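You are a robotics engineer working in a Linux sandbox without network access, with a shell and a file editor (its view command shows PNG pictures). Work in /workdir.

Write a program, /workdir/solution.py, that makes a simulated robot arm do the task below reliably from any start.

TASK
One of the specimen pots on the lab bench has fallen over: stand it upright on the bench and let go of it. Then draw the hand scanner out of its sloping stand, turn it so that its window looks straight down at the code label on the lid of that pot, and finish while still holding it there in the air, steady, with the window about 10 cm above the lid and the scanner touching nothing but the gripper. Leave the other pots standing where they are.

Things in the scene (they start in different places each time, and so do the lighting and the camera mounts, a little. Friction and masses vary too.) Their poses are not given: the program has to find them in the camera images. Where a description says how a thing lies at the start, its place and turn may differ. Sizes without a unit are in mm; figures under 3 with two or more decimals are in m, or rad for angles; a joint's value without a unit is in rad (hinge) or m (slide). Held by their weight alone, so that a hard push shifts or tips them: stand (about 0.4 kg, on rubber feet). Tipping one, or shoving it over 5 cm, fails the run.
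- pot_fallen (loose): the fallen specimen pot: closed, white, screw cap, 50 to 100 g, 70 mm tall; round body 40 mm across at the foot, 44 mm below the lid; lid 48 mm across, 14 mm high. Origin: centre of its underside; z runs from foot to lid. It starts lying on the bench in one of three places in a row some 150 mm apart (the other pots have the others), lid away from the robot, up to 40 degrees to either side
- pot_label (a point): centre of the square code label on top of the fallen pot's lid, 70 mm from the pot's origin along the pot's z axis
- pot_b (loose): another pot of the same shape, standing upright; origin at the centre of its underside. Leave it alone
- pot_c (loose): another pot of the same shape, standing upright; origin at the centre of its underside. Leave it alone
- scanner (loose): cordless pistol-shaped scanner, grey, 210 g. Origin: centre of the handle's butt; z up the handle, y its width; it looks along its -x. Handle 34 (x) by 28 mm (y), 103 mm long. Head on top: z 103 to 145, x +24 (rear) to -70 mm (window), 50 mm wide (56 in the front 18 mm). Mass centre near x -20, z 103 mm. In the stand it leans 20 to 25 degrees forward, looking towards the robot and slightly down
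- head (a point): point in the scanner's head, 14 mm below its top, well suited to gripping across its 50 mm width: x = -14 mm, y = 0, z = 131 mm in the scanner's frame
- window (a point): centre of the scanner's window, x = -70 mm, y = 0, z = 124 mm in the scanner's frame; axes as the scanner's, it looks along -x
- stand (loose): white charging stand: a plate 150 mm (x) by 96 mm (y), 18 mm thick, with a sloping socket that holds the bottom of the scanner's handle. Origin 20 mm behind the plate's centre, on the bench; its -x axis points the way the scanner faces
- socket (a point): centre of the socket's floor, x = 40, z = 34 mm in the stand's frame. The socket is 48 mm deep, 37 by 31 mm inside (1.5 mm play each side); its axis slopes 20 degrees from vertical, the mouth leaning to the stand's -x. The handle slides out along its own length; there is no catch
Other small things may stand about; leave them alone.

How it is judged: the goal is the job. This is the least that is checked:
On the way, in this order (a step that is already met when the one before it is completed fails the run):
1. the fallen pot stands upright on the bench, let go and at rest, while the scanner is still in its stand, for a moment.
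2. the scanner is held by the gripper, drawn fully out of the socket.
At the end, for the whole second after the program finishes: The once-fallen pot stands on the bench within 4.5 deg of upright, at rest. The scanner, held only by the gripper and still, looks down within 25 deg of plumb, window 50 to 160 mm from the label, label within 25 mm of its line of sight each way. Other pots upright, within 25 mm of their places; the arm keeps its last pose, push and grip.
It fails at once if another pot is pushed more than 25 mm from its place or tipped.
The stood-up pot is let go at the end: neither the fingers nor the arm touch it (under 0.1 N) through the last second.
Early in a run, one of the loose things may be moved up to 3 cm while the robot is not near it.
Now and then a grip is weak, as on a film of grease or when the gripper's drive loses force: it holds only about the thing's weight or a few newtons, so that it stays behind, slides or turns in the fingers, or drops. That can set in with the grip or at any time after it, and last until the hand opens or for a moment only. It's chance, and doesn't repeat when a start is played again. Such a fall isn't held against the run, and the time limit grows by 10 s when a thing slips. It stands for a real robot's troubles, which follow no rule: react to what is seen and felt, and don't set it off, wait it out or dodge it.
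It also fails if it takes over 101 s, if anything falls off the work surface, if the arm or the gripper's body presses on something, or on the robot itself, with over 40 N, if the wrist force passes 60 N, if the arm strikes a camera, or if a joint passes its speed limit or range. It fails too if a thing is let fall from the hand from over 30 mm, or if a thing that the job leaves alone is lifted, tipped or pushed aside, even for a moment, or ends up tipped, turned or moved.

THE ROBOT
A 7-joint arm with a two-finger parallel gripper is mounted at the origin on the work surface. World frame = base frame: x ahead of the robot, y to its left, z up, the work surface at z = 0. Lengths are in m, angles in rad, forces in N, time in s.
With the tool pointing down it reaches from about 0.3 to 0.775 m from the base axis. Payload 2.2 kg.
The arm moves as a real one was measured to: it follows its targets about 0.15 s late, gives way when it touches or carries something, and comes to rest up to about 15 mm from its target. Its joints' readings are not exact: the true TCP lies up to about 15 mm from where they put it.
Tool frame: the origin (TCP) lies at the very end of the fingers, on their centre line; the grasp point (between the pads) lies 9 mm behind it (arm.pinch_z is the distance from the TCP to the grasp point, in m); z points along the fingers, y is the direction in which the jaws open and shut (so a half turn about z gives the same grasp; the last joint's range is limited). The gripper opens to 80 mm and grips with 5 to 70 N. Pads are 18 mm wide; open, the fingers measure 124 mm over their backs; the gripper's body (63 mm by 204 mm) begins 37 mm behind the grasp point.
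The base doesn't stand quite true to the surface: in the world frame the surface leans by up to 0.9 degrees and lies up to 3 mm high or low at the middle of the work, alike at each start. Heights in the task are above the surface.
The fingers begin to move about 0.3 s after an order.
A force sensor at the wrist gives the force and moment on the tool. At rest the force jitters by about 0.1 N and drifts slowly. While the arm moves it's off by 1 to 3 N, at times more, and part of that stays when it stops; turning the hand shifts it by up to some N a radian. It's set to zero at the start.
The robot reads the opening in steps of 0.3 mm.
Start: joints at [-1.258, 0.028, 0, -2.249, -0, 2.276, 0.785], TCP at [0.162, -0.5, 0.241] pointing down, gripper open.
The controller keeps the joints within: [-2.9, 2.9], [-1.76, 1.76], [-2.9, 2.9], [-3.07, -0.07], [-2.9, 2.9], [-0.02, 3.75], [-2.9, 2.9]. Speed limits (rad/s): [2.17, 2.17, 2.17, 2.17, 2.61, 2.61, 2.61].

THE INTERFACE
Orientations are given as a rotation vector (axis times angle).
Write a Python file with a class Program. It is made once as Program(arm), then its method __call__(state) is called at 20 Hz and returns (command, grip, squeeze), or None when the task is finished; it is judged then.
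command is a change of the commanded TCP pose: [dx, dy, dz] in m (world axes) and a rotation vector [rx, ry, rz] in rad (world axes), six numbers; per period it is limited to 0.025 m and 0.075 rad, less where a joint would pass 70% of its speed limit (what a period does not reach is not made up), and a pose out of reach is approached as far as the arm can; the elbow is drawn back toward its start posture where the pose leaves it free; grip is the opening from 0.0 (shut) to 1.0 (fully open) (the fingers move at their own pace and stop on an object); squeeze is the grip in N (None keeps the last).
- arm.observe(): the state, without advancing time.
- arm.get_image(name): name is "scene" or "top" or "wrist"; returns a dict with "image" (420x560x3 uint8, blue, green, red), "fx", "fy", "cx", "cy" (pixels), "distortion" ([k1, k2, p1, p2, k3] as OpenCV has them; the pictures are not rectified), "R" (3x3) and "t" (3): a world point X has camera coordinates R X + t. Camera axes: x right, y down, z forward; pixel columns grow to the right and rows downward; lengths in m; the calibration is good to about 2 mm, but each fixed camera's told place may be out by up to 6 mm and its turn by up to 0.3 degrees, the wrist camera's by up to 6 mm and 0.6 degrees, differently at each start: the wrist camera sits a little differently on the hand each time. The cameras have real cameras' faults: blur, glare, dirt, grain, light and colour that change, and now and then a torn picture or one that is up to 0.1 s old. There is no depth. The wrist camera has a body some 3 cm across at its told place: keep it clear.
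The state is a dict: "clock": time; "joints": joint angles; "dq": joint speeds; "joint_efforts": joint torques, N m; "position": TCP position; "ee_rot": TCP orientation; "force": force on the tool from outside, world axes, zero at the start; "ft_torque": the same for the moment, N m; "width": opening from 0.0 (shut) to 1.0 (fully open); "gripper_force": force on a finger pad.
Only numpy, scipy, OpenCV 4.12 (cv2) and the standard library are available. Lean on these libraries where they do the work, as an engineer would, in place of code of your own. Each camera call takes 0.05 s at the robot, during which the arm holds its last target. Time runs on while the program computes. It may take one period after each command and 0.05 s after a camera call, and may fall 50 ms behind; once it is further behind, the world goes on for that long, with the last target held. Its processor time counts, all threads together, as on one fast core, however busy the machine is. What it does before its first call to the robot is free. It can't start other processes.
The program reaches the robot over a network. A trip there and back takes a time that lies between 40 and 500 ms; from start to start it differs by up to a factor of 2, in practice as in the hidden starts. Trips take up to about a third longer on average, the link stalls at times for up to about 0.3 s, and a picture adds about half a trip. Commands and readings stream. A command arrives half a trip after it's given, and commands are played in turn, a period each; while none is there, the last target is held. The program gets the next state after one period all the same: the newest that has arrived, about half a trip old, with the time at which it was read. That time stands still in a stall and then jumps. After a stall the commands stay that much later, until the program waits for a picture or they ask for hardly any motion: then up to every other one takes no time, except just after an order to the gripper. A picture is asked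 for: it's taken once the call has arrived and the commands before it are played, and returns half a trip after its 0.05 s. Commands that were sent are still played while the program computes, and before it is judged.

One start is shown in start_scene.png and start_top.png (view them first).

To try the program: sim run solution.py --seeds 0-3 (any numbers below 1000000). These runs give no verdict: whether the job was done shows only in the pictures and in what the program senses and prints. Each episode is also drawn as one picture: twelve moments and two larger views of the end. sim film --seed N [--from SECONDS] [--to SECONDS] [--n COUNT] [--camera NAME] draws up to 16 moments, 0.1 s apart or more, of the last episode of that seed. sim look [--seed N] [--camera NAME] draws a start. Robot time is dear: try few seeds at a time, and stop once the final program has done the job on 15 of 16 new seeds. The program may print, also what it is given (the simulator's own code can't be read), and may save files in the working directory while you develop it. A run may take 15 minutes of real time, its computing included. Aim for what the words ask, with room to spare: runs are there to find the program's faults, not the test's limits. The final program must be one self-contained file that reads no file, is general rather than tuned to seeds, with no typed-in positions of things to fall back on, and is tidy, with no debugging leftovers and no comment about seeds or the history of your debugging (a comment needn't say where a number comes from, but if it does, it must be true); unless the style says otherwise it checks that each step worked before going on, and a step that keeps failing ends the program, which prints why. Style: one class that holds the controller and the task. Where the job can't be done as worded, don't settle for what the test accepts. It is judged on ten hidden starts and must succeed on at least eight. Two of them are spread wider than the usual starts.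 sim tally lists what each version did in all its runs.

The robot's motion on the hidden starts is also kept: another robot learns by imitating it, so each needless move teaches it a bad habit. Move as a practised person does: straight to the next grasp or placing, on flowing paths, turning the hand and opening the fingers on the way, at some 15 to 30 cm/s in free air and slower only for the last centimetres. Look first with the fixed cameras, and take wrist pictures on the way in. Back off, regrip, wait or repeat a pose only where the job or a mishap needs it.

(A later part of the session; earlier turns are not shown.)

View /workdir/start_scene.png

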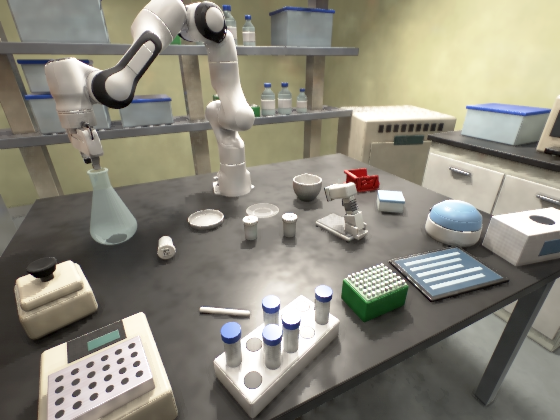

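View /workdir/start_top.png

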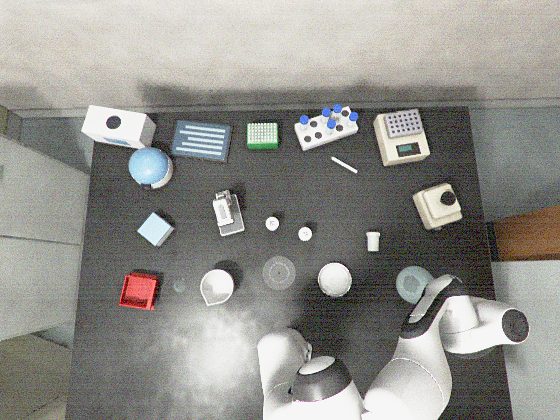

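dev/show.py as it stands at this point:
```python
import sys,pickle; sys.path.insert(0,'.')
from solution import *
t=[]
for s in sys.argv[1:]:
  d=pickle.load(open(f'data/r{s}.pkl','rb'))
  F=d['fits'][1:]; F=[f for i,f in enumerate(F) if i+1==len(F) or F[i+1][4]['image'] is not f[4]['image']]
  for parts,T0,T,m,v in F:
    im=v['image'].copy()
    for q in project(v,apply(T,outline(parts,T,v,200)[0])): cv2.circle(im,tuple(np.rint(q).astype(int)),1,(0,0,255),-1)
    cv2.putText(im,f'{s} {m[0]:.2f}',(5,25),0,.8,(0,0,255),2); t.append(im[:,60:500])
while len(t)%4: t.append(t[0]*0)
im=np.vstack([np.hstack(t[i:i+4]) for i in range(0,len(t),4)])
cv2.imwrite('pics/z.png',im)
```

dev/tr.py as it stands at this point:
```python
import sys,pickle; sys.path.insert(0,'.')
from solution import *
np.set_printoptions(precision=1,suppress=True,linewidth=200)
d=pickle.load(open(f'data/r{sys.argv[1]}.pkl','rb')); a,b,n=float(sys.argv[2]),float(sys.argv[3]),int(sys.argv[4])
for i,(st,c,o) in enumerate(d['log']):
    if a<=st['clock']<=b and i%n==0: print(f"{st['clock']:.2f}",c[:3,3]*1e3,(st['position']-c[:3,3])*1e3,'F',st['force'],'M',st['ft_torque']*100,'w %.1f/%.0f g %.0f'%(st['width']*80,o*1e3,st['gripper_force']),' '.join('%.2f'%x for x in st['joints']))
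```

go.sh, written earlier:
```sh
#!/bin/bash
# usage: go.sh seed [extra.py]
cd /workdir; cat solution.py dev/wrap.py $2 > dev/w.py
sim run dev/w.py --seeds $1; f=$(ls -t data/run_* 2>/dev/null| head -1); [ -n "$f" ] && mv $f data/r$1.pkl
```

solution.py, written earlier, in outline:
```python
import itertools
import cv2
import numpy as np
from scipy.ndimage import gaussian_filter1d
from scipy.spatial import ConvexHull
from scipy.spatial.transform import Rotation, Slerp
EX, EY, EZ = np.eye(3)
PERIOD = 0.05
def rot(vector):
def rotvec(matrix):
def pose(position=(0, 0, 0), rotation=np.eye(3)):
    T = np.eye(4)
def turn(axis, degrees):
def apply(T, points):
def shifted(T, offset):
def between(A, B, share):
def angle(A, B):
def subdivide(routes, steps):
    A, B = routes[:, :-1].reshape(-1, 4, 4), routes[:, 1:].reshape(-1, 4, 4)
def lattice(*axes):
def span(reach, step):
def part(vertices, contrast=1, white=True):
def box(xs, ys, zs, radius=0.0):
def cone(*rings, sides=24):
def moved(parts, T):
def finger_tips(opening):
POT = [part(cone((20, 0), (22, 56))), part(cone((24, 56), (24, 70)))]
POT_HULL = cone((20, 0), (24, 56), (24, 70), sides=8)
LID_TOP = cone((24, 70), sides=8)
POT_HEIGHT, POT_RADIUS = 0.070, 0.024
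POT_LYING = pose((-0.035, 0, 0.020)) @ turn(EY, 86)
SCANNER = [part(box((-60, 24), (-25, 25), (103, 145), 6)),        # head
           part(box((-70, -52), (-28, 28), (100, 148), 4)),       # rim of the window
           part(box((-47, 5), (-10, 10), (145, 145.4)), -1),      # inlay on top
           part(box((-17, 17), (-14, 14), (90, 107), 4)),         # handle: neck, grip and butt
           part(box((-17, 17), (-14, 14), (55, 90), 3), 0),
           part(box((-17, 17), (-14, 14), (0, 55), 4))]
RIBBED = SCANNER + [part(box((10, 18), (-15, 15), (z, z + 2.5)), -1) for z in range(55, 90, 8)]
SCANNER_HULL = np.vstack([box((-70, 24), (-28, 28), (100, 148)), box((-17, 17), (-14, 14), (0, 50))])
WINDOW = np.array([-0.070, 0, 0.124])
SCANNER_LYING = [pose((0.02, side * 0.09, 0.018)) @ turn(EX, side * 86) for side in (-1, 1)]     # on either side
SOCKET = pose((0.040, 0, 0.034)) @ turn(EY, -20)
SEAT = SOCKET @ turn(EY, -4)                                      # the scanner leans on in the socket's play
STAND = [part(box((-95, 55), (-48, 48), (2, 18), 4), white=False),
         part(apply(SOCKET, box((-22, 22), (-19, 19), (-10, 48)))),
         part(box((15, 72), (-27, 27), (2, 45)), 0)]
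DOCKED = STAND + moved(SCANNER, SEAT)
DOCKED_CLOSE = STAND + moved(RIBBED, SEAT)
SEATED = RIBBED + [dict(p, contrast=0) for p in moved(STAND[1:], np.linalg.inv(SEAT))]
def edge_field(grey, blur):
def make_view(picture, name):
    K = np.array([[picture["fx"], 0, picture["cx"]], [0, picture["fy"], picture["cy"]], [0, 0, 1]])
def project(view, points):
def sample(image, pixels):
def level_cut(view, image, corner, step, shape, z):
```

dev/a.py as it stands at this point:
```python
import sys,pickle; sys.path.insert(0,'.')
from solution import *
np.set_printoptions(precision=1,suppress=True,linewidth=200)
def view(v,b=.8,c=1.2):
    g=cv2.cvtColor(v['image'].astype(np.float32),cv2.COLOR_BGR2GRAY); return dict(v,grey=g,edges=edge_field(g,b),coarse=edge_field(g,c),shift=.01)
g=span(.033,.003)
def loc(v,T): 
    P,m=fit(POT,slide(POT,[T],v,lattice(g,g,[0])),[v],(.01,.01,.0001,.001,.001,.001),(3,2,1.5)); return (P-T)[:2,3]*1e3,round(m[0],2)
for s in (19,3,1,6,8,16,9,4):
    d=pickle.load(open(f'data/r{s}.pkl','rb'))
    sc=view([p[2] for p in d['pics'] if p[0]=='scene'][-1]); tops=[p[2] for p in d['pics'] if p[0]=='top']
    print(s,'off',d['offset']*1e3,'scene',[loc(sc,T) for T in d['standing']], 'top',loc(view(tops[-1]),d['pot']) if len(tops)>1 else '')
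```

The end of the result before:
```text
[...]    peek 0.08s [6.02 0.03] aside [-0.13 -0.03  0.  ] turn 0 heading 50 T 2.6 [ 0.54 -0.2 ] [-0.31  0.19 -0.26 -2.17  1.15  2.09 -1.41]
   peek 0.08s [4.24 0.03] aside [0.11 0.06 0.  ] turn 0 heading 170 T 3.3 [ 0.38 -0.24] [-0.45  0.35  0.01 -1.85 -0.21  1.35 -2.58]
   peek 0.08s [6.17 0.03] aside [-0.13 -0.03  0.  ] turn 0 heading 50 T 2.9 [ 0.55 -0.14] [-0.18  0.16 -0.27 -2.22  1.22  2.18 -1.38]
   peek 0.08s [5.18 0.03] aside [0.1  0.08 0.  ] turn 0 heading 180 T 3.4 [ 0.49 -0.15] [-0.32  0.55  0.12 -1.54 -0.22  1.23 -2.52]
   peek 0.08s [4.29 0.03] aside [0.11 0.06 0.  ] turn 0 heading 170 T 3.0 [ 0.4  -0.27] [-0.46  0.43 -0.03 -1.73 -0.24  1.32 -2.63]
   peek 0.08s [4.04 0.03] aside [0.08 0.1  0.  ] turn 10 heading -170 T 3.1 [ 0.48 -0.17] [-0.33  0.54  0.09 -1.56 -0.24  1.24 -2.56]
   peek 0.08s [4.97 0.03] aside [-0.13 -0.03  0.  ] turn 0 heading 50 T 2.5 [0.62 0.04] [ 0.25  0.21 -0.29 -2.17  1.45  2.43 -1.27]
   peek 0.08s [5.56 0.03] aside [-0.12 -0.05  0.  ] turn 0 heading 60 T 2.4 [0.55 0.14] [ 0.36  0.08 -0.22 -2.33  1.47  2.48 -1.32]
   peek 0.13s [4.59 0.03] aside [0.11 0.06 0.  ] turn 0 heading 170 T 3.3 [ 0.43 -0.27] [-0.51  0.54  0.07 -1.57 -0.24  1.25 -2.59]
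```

```bash
cd /workdir; dev/go.sh 19 dev/x_side.py | tail -9; for s in 30 31 32 33 34; do dev/go.sh $s | grep -v "grasp w50\|1 run\|printed\|drawn"; done
```

```text
    29.84 aim cost 6.0 room 21
    34.02 held pinch [ -1.    0.  125.3] -> [  6.4  -0.2 131.9] [-0.4  0.   0.4] [0.64] sag [-1.1 -1.5  6. ]
    34.02 label True [ -8.9 -12.2  -4.1] m 0.70
    34.02 aim cost 1.1 room 87
    35.89 held pinch [  6.4  -0.2 131.9] -> [  8.4  -0.3 132.8] [0.1 0.8 0.2] [0.7] sag [-3.2 -0.1  3.1]
    37.62 CHECK label in window frame [-100.    -0.6    7.5] pot d [ 2.8 -0.1  1. ] [60.3]
    37.62 end
seed 19 drawn, picture: /workdir/pics/film_35_19.png
1 run
seed 30: ran (29.32 s, 0.54 s of it while the program computed)
  peaks (forces smoothed over 0.04 s; joint_speed as a share of its limit): {'wrist_N': 10.15, 'joint_speed': 0.62}
    0.95 survey pot [460.2 -79.1] up False docked True stand [510.6 302.2] trip 0.35 [[0.82, 0.65], [0.86, 0.83, 0.74, 0.7, 0.59, 0.56, 0.56], []]
    1.24 grasp w43 o74 dis 0.7 cost 1.8 room 18
    4.83 pot offset [ 8.4 -9.2  2. ] m 0.79 moves [[0.0, 0.0], [0.0, 0.0], [0.0, 0.0], [0.0, 4.0]]
    4.83 grasp w43 o74 dis 0.7 cost 2.1 room 16
    7.92 closed w 42.0 g 25 err [-0.4 -0.   1.1] F [-0.1  0.  -0.5]
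    7.92 spot [449.8   4.3] cost 2.3 room 45
    11.39 held pinch [-3.3  0.7 40.1] -> [-2.2  0.3 38.8] [0.2 0.3 0.2] [0.81] sag [0.1 0.9 5.1]
    13.54 lowered; touch z -1.6 tilt 1.4
    17.25 confirm [0.81]
    17.25 scanner d [2.5 2.4 2.7] seat [-0.7  0.3 -0.2] [0.1 0.1 0.2] m 0.73
    20.51 closed w 49.3 g 60 err [-1.1 -0.8  0.7] F [-0.9 -0.3  4.4]
    20.51 aim cost 5.6 room 22
    25.10 held pinch [ -0.6  -0.  126.2] -> [ -1.1  -0.2 122.1] [ 0.8  0.9 -0.7] [0.72] sag [-0.  -1.9  4.5]
    25.10 label True [ -1.9 -14.4  -4.5] m 0.73
    25.10 aim cost 0.6 room 96
    26.90 held pinch [ -1.1  -0.2 122.1] -> [ -1.   -0.2 122.3] [ 0.1  0.  -0. ] [0.73] sag [-2.2 -2.8  1.5]
    26.90 end
seed 31: ran (27.86 s, 0.64 s of it while the program computed)
  peaks (forces smoothed over 0.04 s; joint_speed as a share of its limit): {'wrist_N': 8.33, 'joint_speed': 0.6}
    0.84 survey pot [637.3 -65.2] up False docked True stand [530.5 289.9] trip 0.30 [[0.75, 0.56], [0.84, 0.79, 0.7, 0.7, 0.59, 0.59], []]
    1.16 grasp w43 o74 dis 0.0 cost 0.5 room 27
    5.20 pot offset [  1.4 -12.3   4.7] m 0.81 moves [None, None, [-18.0, 8.0], [-2.0, 0.0]]
    5.20 grasp w43 o74 dis 0.0 cost 0.4 room 42
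    8.27 closed w 42.3 g 25 err [ 2.2 -0.1 -1.2] F [0.1 0.2 0.2]
    8.27 spot [690.1   6.5] cost 3.2 room 41
    11.84 held pinch [-1.2 -0.  42.5] -> [ 0.8 -0.1 41.8] [ 0.5 -0.   0.5] [0.86] sag [-0.6  0.8  3.8]
    13.74 lowered; touch z 0.0 tilt 1.4
    17.56 confirm [0.79]
    17.56 scanner d [ 0.3  1.5 -0.3] seat [-0.4  0.3 -0.3] [ 0.1 -0.1  0.2] m 0.66
    20.64 closed w 49.3 g 59 err [-0.6 -0.6  0.2] F [-0.6  0.4  2.2]
    20.64 aim cost 5.4 room 21
    23.69 held pinch [  0.   -0.  125.4] -> [ -0.8   0.2 121. ] [-0.1 -0.  -0.4] [0.61] sag [ 3.7 -0.6  6.1]
    23.69 label True [ 6.  -7.1 -4.9] m 0.69
    23.69 aim cost 2.1 room 95
    25.54 held pinch [ -0.8   0.2 121. ] -> [ -0.9   0.3 120.9] [-0.1  0.3 -0.4] [0.6] sag [2.1 1.5 2.9]
    25.54 end
seed 32: ran (28.37 s, 0.46 s of it while the program computed)
  peaks (forces smoothed over 0.04 s; joint_speed as a share of its limit): {'wrist_N': 8.77, 'joint_speed': 0.62}
    0.76 survey pot [ 569.5 -201.1] up False docked True stand [546.6 298.5] trip 0.27 [[0.69, 0.48], [0.84, 0.83, 0.78, 0.64, 0.61, 0.55, 0.51], []]
    1.02 grasp w43 o74 dis 0.4 cost 1.2 room 18
    4.61 pot offset [  3.4 -18.    4. ] m 0.85 moves [[32.0, -8.0], [0.0, 0.0], [0.0, 0.0], [0.0, 0.0]]
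    4.61 grasp w43 o74 dis 0.4 cost 1.1 room 18
    7.55 closed w 42.3 g 25 err [ 0.6 -0.2 -0.1] F [ 0.1 -0.1 -0. ]
    7.55 spot [ 502.3 -265.8] cost 2.9 room 37
    10.97 held pinch [-0.5 -0.  39.9] -> [-2.7  0.7 39.1] [-0.2  2.9 -0.2] [0.7] sag [-2.1  1.6  3.4]
    13.17 lowered; touch z -8.6 tilt 3.1
    17.14 confirm [0.79]
    17.14 scanner d [ 5.5 -0.8  1.6] seat [-0.4  0.8 -0.1] [ 0.3  0.1 -0.2] m 0.72
    20.14 closed w 49.3 g 60 err [-1.5  0.3  0.1] F [-0.6 -0.   3.3]
    20.14 aim cost 6.6 room 32
    24.37 held pinch [ -1.    0.  125.8] -> [ -1.9  -0.  122.2] [ 0.5  0.7 -0.6] [0.75] sag [-0.3  1.1  8.6]
    24.37 label True [-3.6 -1.7 -8.8] m 0.74
    24.37 aim cost 0.7 room 91
    26.08 held pinch [ -1.9  -0.  122.2] -> [ -1.8  -0.  122.1] [-0.1  0.2 -0.1] [0.74] sag [ 3.7 -1.   4.5]
    26.08 end
seed 33: ran (28.16 s, 0.59 s of it while the program computed)
  peaks (forces smoothed over 0.04 s; joint_speed as a share of its limit): {'wrist_N': 11.23, 'joint_speed': 0.62}
    0.78 survey pot [605.9  11.8] up False docked True stand [499.6 164.6] trip 0.28 [[0.67], [0.85, 0.81, 0.78, 0.69, 0.62, 0.61, 0.57], []]
    1.12 grasp w43 o74 dis 0.0 cost 0.6 room 40
    5.19 pot offset [  4.2 -13.2   4.1] m 0.67 moves [[0.0, 0.0], [0.0, 0.0], [2.0, 18.0], None]
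    5.19 grasp w43 o74 dis 0.0 cost 0.5 room 32
    8.27 closed w 42.6 g 25 err [ 1.9  0.2 -0.7] F [-0.3 -0.   0.7]
    8.27 spot [595.5  65.7] cost 3.1 room 46
    11.87 held pinch [-1.7 -0.  42.2] -> [ 0.4  0.2 42.7] [0.5 1.1 0.4] [0.8] sag [-1.7 -0.6  3.9]
    13.97 lowered; touch z -1.5 tilt 1.0
    17.56 confirm [0.46, 0.64]
    17.56 scanner d [ 8.7 -0.6  5.2] seat [-4.  -1.2 -1.5] [-0.8  0.5 -0. ] m 0.51
    20.62 closed w 49.3 g 60 err [-0.8 -0.4  0.2] F [-1.   0.8  4.4]
    20.62 aim cost 6.0 room 22
    24.29 held pinch [ -0.4  -0.  125.6] -> [ 12.3  -0.1 124.9] [ 1.1  2.7 -1.3] [0.65] sag [1.2 2.6 8.1]
    24.29 label True [ 3.9  7.  -4.5] m 0.86
    24.29 aim cost 0.9 room 83
    25.98 held pinch [ 12.3  -0.1 124.9] -> [ 17.6  -0.  127.8] [ 0.3  0.7 -0.3] [0.66] sag [0.2 2.6 7.3]
    25.98 end
seed 34: ran (40.78 s, 0.67 s of it while the program computed)
  peaks (forces smoothed over 0.04 s; joint_speed as a share of its limit): {'wrist_N': 12.52, 'joint_speed': 0.61}
    1.12 survey pot [ 411.4 -117.1] up False docked True stand [506.3 324.8] trip 0.35 [[0.81, 0.5], [0.89, 0.88, 0.88, 0.64, 0.58, 0.58, 0.58, 0.57], []]
    1.43 grasp w70 o80 dis 6.0 cost 6.3 room 22
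    5.56 pot offset [ 4.4 -2.1 -0.3] m 0.69 moves [[0.0, 0.0], [-2.0, 0.0], [0.0, 0.0], [0.0, 0.0]]
    5.56 grasp w70 o80 dis 6.0 cost 6.5 room 21
    8.39 closed w 69.6 g 25 err [-0.1 -0.8 -0.4] F [-0.   0.3  0.3]
    8.39 spot [ 515.7 -160.3] cost 0.6 room 58
    11.73 lowered; touch z 1.5 tilt 87.0
    11.73 grasp w43 o74 dis 0.0 cost 0.5 room 48
    14.93 pot offset [ 12.9 -12.7   2. ] m 0.89 moves [None, None, None, None]
    14.93 grasp w43 o74 dis 0.0 cost 0.4 room 51
    18.44 closed w 42.0 g 25 err [0.6 0.3 0.2] F [-0.1  0.2  0.2]
    18.44 spot [ 555.1 -229.3] cost 2.2 room 46
    21.77 held pinch [-2.7 -0.  41.1] -> [-3.2 -0.3 40.3] [-0.1 -0.3  0.1] [0.87] sag [2.7 1.  8.4]
    23.93 lowered; touch z -1.7 tilt 0.8
    28.07 confirm [0.84]
    28.07 scanner d [-3.7  5.1  2.3] seat [-1.1  0.5 -0.4] [0.1 0.2 0.2] m 0.78
    31.67 closed w 49.3 g 60 err [-1.3  0.3 -1.2] F [-0.1  0.3  1.4]
    31.67 aim cost 8.6 room 21
    36.10 held pinch [ -1.4  -0.  124.6] -> [  2.8   0.6 123.1] [ 0.4  3.3 -0.4] [0.65] sag [-2.6  0.9  7.6]
    36.10 label True [ 0.2  0.1 -5.8] m 0.84
    36.10 aim cost 0.7 room 92
    38.09 held pinch [  2.8   0.6 123.1] -> [  1.6   0.7 122.6] [ 0.8 -0.6 -0.6] [0.69] sag [ 3.9 -1.9  2.1]
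    38.09 end
```

```bash
cd /workdir; python3 dev/show.py 33 19; python3 dev/tr.py 33 20.2 26 3 | cut -c1-130; sim film --seed 33 --from 20 --to 28 --n 16 --camera wrist
```

View /workdir/pics/z.png

```text
20.27 [500.5 154.4 148. ] [-1.7 -2.1  1.6] F [-0.1 -0.3 -0.1] M [  1.3 -42.   -0.6] w 76.0/0 g 0 0.14 0.32 0.14 -2.08 0.04 2.10 1.
20.43 [500.5 154.4 148. ] [-1.7 -2.3  1.5] F [-0.  -0.4  0. ] M [  2.5 -42.8   0.3] w 62.0/0 g 0 0.15 0.32 0.13 -2.08 0.04 2.10 1.
20.57 [500.5 154.4 148. ] [-1.7 -1.   1.5] F [-0.2 -0.1  2.5] M [-11.4 -24.2  -2.3] w 49.3/0 g 60 0.15 0.32 0.13 -2.08 0.04 2.11 1
20.77 [500.3 154.4 148.4] [-1.5 -1.   1. ] F [-1.   0.5  4.4] M [27.6  5.1 -1.6] w 49.3/0 g 60 0.16 0.32 0.12 -2.08 0.04 2.11 1.07
20.92 [498.5 154.5 152.8] [ 0.2 -1.  -3.3] F [-0.9  0.6  4.4] M [29.7  3.   2.7] w 49.3/0 g 60 0.16 0.32 0.12 -2.08 0.04 2.11 1.07
21.07 [494.3 154.6 163. ] [  4.5  -1.1 -13.5] F [-0.7  0.6  3.8] M [30.9 -1.8  4.3] w 49.3/0 g 60 0.16 0.32 0.12 -2.08 0.04 2.11 1
21.21 [489.2 154.8 175.4] [  9.6  -1.2 -25.8] F [ 0.1  0.6 -0.2] M [ 29.6 -42.    2. ] w 49.3/0 g 60 0.17 0.32 0.11 -2.08 0.04 2.1
21.35 [483.6 155.1 189. ] [ 15.5  -1.2 -38.4] F [-0.7 -0.3 -4.1] M [ -0.8 -36.2   2.3] w 49.3/0 g 60 0.17 0.31 0.11 -2.08 0.04 2.1
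21.52 [476.2 154.8 206.8] [ 21.9   0.2 -47.5] F [-0.3 -0.6 -4.7] M [  0.6 -32.    0.3] w 49.3/0 g 60 0.17 0.29 0.11 -2.08 0.04 2.1
21.68 [469.9 149.8 222.5] [ 23.5   5.7 -48.2] F [-0.9  0.2 -4.7] M [ -4.2 -31.3  -1. ] w 49.3/0 g 60 0.18 0.25 0.11 -2.09 0.05 2.0
21.82 [467.9 137.4 228. ] [ 19.   18.  -36.4] F [-0.4 -0.3 -4.7] M [ -0.  -25.5  -1. ] w 49.3/0 g 60 0.18 0.21 0.11 -2.11 0.05 2.0
21.98 [467.6 122.4 229.4] [ 14.9  31.4 -18.1] F [ 0.5  0.4 -1.4] M [ 12.2 -61.8  -6.4] w 49.3/0 g 60 0.19 0.15 0.10 -2.13 0.05 2.0
22.11 [467.4 108.4 230.6] [ 9.1 37.5 -7. ] F [-0.1  0.4 -1.2] M [  5.8 -35.2  -4.2] w 49.3/0 g 60 0.19 0.09 0.09 -2.19 0.06 2.07 1
22.23 [467.3  96.8 231.6] [ 8.3 38.1 -6.9] F [ 0.5  0.7 -2.8] M [ -1.7 -27.3  -2.7] w 49.3/0 g 60 0.19 0.02 0.07 -2.28 0.08 2.19 0
22.43 [467.2  87.2 232.4] [  6.5  27.3 -10.4] F [ 0.3  0.  -2.5] M [-23.7   3.9  -0.1] w 49.3/0 g 60 0.18 -0.06 0.03 -2.43 0.16 2.
22.57 [467.1  78.9 233.1] [ 4.7 21.2 -9.8] F [ 0.  -0.5 -1.9] M [-36.6  27.3   0.2] w 49.3/0 g 60 0.19 -0.12 -0.00 -2.53 0.27 2.55
22.73 [467.   71.2 233.7] [ 2.9 16.4 -8.5] F [-0.8  0.  -1.9] M [-48.6  45.   -0.2] w 49.3/0 g 60 0.22 -0.16 -0.06 -2.60 0.42 2.66
22.87 [466.9  63.6 234.4] [ 2.  16.2 -8.2] F [-0.4 -0.2 -2.5] M [-56.3  56.7   0.8] w 49.3/0 g 60 0.27 -0.18 -0.12 -2.64 0.57 2.72
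23.02 [466.7  55.6 235.1] [ 1.8 16.4 -8.6] F [ 0.2 -0.4 -2.9] M [-66.9  66.8  -0.9] w 49.3/0 g 60 0.34 -0.19 -0.19 -2.66 0.75 2.76
23.17 [466.6  46.8 235.8] [ 1.8 17.4 -9.2] F [-0.2  0.4 -2.5] M [-75.4  76.3   0.7] w 49.3/0 g 60 0.39 -0.20 -0.27 -2.66 0.92 2.78
23.32 [466.5  39.8 236.4] [ 2.2 14.8 -9.5] F [-0.  -0.7 -2.4] M [-80.9  86.7   1. ] w 49.3/0 g 60 0.44 -0.21 -0.34 -2.66 1.08 2.78
23.48 [466.5  37.6 236.6] [  1.7   6.8 -10.8] F [ 0.   0.  -2.6] M [-90.5  95.2  -1.8] w 49.3/0 g 60 0.47 -0.21 -0.40 -2.67 1.23 2
23.60 [466.5  37.5 236.6] [ -0.   -0.4 -12. ] F [-0.2 -0.5 -2.8] M [-104.8  101.6   -0.6] w 49.3/0 g 60 0.47 -0.22 -0.45 -2.67 1.3
23.77 [466.5  37.5 236.6] [ -1.1  -4.8 -10.8] F [-0.2 -0.5 -3.1] M [-113.1  102.7   -1.7] w 49.3/0 g 60 0.46 -0.22 -0.48 -2.67 1.3
23.90 [466.5  37.5 236.6] [-1.2 -4.  -9.4] F [-0.2 -0.3 -2.6] M [-110.9  102.7   -2.3] w 49.3/0 g 60 0.45 -0.22 -0.48 -2.67 1.39 2
24.39 [467.9  37.7 236.8] [-2.5 -3.1 -7.5] F [-0.2 -0.3 -2.4] M [-110.6  102.8   -1.3] w 49.3/0 g 60 0.42 -0.22 -0.45 -2.67 1.40 2
24.52 [481.6  39.7 238.4] [-16.3  -5.2  -9.1] F [-0.1 -0.2 -2.6] M [-111.4  102.7   -2. ] w 49.3/0 g 60 0.42 -0.22 -0.45 -2.67 1.4
24.68 [514.3  44.6 242.3] [-49.   -9.5 -12.7] F [-0.2 -0.2 -2.5] M [-111.7  104.4   -1.5] w 49.3/0 g 60 0.41 -0.22 -0.44 -2.67 1.4
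24.80 [553.8  50.4 247. ] [-86.9 -14.4 -15.4] F [-0.8 -1.5 -3.3] M [-120.   120.7    5. ] w 49.3/0 g 60 0.40 -0.22 -0.43 -2.66 1.4
24.99 [589.7  55.7 251.3] [-99.5 -15.5  -5.8] F [-2.2 -0.8 -4.2] M [-116.4  118.9    7.2] w 49.3/0 g 60 0.39 -0.19 -0.40 -2.60 1.4
25.13 [608.9  58.5 253.6] [-83.9 -12.4   1.9] F [-0.6 -0.5 -2.5] M [-111.   109.3    2.6] w 49.3/0 g 60 0.38 -0.11 -0.38 -2.49 1.4
25.29 [612.1  58.9 254. ] [-44.4  -4.8   3.7] F [ 0.6  0.4 -1.9] M [-102.5  100.6   -3. ] w 49.3/0 g 60 0.37 0.01 -0.35 -2.36 1.40
25.43 [612.1  58.9 254. ] [-15.4  -0.7  -1.1] F [ 1.9 -0.  -2.3] M [-104.    96.6   -8.2] w 49.3/0 g 60 0.36 0.10 -0.33 -2.27 1.39
25.58 [612.1  58.9 254. ] [-2.  -0.8 -6.5] F [ 1.   0.1 -3.4] M [-107.1  102.4   -7.3] w 49.3/0 g 60 0.33 0.15 -0.31 -2.22 1.38 2.
picture: /workdir/pics/part_2_33.png
```

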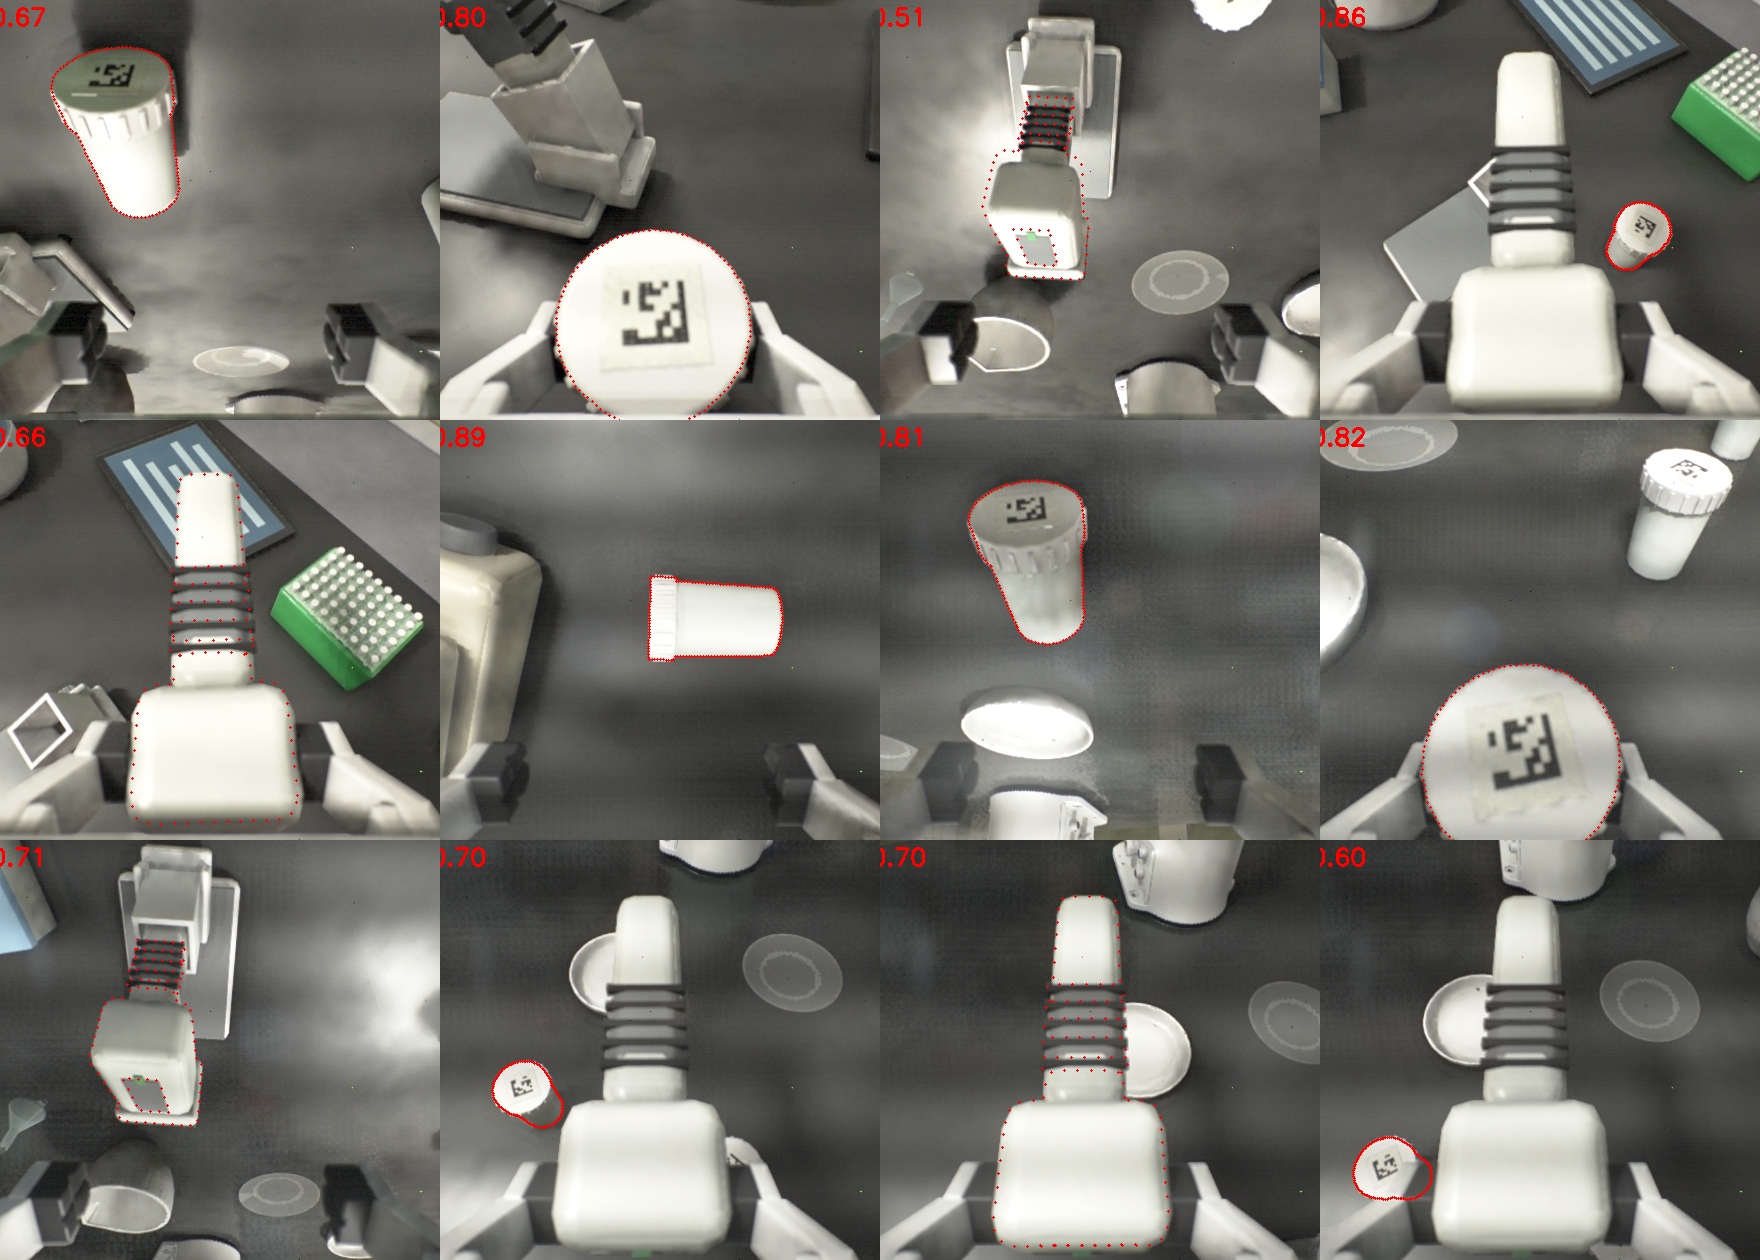

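```bash
cd /workdir; python3 dev/tr.py 19 29.3 34 3 | cut -c1-130; cat > dev/shape.py <<'E'
import sys,pickle,glob; sys.path.insert(0,'.')
from solution import *
import solution as so
np.set_printoptions(precision=1,suppress=True,linewidth=200)
def view(v):
    g=cv2.cvtColor(v['image'].astype(np.float32),cv2.COLOR_BGR2GRAY); return dict(v,grey=g,edges=edge_field(g,1.2),coarse=edge_field(g,3),shift=.2)
tiles=[]
for s,k in ((32,-1),(30,-1),(19,-2),(33,-1)):
    d=pickle.load(open(f'data/r{s}.pkl','rb')); parts,T0,T,m,v=d['fits'][k]; v=view(v)
    im=cv2.resize(v['image'],None,fx=2.3,fy=2.3,interpolation=cv2.INTER_CUBIC)
    for q in project(v,apply(T,outline(RIBBED,T,v,900)[0])): cv2.circle(im,tuple(np.rint((q+.5)*2.3-.5).astype(int)),1,(0,0,255),-1)
    c=int(project(v,apply(T,[0,0,.1]))[0]*2.3); tiles.append(im[:,c-245:c+245])
cv2.imwrite('pics/z.png',np.hstack(tiles))
E
python3 dev/shape.py
```

View /workdir/pics/z.png

```text
29.32 [534.4 322.1 144.8] [-0.3 -1.7  0.1] F [0.  0.2 0. ] M [ 24.7 -31.4   2. ] w 80.1/0 g 0 0.43 0.59 0.14 -1.65 -0.11 1.96 0.92
29.48 [534.4 322.1 144.8] [-0.3 -1.6 -0.2] F [ 0.1  0.  -0.1] M [ 23.7 -32.1   0.8] w 78.9/0 g 0 0.43 0.59 0.13 -1.65 -0.10 1.96 0
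29.61 [534.4 322.1 144.8] [-0.2 -1.7 -0.4] F [-0.   0.1 -0.1] M [ 24.2 -30.8   0.3] w 68.4/0 g 0 0.44 0.59 0.13 -1.65 -0.10 1.96 0
29.79 [534.4 322.1 144.8] [-0.5 -1.2 -0.7] F [-0.6  0.4  1.1] M [40.1 -7.9 -5. ] w 50.2/0 g 1 0.45 0.59 0.12 -1.65 -0.09 1.96 0.92
29.94 [534.3 322.  145.2] [-0.5 -0.9 -1.2] F [-0.6  0.1  2.3] M [24.8 -7.8 -0.6] w 49.3/0 g 60 0.45 0.59 0.11 -1.65 -0.09 1.96 0.9
30.10 [532.5 321.3 149.5] [ 1.1  0.3 -5.6] F [-0.3  0.2  0.4] M [ 39.6 -20.   -0.1] w 49.9/0 g 6 0.46 0.59 0.11 -1.65 -0.08 1.96 0
30.25 [528.5 319.6 159.7] [  5.2   2.  -15.9] F [-0.2  0.5  0.4] M [ 41.6 -21.   -0.1] w 49.9/0 g 6 0.46 0.59 0.10 -1.65 -0.08 1.9
30.39 [523.5 317.5 172. ] [ 10.1   4.2 -28.3] F [ 0.1  0.6 -0.6] M [ 46.7 -33.6   0.4] w 49.9/0 g 6 0.47 0.59 0.10 -1.65 -0.08 1.9
30.55 [518.1 315.2 185.4] [ 16.2   7.1 -38.5] F [-0.4 -0.2 -1.5] M [ 35.5 -24.3   2.4] w 49.6/0 g 6 0.47 0.58 0.09 -1.65 -0.07 1.9
30.68 [511.1 311.  203. ] [ 24.2  12.4 -47.7] F [-0.1 -0.3 -0.6] M [ 35.7 -28.9   3.3] w 49.6/0 g 6 0.47 0.57 0.09 -1.65 -0.07 1.9
30.84 [505.  296.7 218.3] [ 26.1  24.7 -50.8] F [ 0.1 -0.2 -2.9] M [ 26.1 -35.9  -0. ] w 49.0/0 g 60 0.48 0.53 0.08 -1.68 -0.07 1.
31.00 [503.1 268.5 223.2] [ 22.3  50.3 -40.3] F [-0.5 -0.4 -3.5] M [ 27.4 -33.1  -0.1] w 49.0/0 g 60 0.48 0.49 0.08 -1.70 -0.06 1.
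31.15 [502.9 236.2 223.8] [ 16.4  77.1 -22.2] F [-0.2  1.6 -2.5] M [ 41.9 -37.5  -3.3] w 49.0/0 g 60 0.48 0.44 0.08 -1.72 -0.05 1.
31.29 [502.8 204.5 224.3] [12.  91.6 -8.2] F [-1.2  2.1 -1.8] M [ 44.8 -38.4  -7.6] w 49.0/0 g 60 0.47 0.39 0.06 -1.77 -0.04 1.92 
31.44 [502.7 172.8 224.8] [ 8.8 86.5 -3.8] F [-0.5 -0.1 -3.1] M [ 19.3 -43.   -0.7] w 49.0/0 g 60 0.42 0.33 0.05 -1.85 0.00 1.93 0
31.58 [502.6 140.7 225.3] [ 9.  82.3 -5.6] F [ 1.1 -1.1 -3.1] M [  1.4 -53.3   2.6] w 49.0/0 g 60 0.35 0.28 0.05 -1.92 0.05 1.96 0
31.74 [502.4 107.4 225.8] [ 7.1 81.7 -6.6] F [-0.3 -0.6 -1.7] M [ -4.9 -54.5   0.4] w 49.0/0 g 60 0.28 0.24 0.04 -1.98 0.10 1.97 0
31.90 [502.3  72.7 226.4] [ 6.9 83.8 -6.4] F [-0.2  1.4 -2.7] M [-14.4 -53.8  -2.6] w 49.0/0 g 60 0.22 0.22 0.03 -2.01 0.15 1.97 -
32.02 [502.2  36.5 227. ] [ 8.6 94.3 -7.8] F [-0.9  0.2 -2.9] M [-25.6 -63.8  -2.2] w 49.0/0 g 60 0.18 0.21 0.02 -2.03 0.18 1.97 -
32.18 [502.1  -0.9 227.6] [ 6.8 93.  -9. ] F [ 0.5 -0.4 -3.1] M [-35.4 -68.6  -2.6] w 49.0/0 g 60 0.11 0.21 -0.00 -2.03 0.21 1.93 
32.34 [501.9 -38.7 228.2] [ 0.8 92.9 -7.8] F [ 0.1  0.1 -1.5] M [-45.6 -70.3  -0.1] w 49.0/0 g 60 0.04 0.21 -0.02 -2.03 0.22 1.86 
32.49 [501.8 -76.4 228.7] [-2.4 95.3 -4.4] F [-0.1 -0.6 -1.6] M [-52.9 -77.7  -1.3] w 49.0/0 g 60 -0.02 0.23 -0.03 -1.99 0.22 1.78
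32.65 [ 501.6 -114.2  229.3] [-2.8 97.2 -3.8] F [ 0.2 -0.1 -1.5] M [-55.5 -89.   -4.4] w 49.0/0 g 60 -0.09 0.28 -0.04 -1.92 0.22 1
32.78 [ 501.5 -151.9  229.9] [ -2.7 102.7  -5.2] F [-0.2  0.2 -2.8] M [ -62.8 -102.    -3.3] w 49.0/0 g 60 -0.14 0.33 -0.04 -1.85 
32.94 [ 501.4 -187.4  230.5] [-3.  98.9 -5.9] F [ 0.8  1.9 -2.4] M [ -61.6 -113.4   -2. ] w 49.0/0 g 60 -0.20 0.40 -0.04 -1.74 0.1
33.09 [ 501.3 -208.6  230.8] [-3.6 82.6 -5.8] F [ 0.1  1.1 -2.5] M [ -57.5 -124.1   -1.6] w 49.0/0 g 60 -0.25 0.48 -0.04 -1.64 0.0
33.25 [ 501.3 -213.   230.9] [-4.1 48.1 -5.6] F [ 0.5  0.1 -3.4] M [ -53.  -134.1    0.4] w 49.0/0 g 60 -0.29 0.55 -0.03 -1.52 0.0
33.38 [ 501.3 -213.   230.9] [-4.  20.7 -6. ] F [ 0.8 -1.4 -2.8] M [ -52.7 -142.2    9.1] w 49.0/0 g 60 -0.32 0.61 -0.02 -1.44 -0.
33.52 [ 501.3 -213.   230.9] [-2.6  2.7 -7.4] F [ 0.5 -1.4 -2.7] M [ -50.1 -146.1   12.5] w 49.0/0 g 60 -0.34 0.66 -0.02 -1.37 -0.
33.69 [ 501.3 -213.   230.9] [ 0.2  0.8 -7.8] F [ 0.4 -0.6 -2.7] M [ -37.8 -152.4   -3.7] w 49.0/0 g 60 -0.34 0.68 -0.01 -1.33 -0.
```

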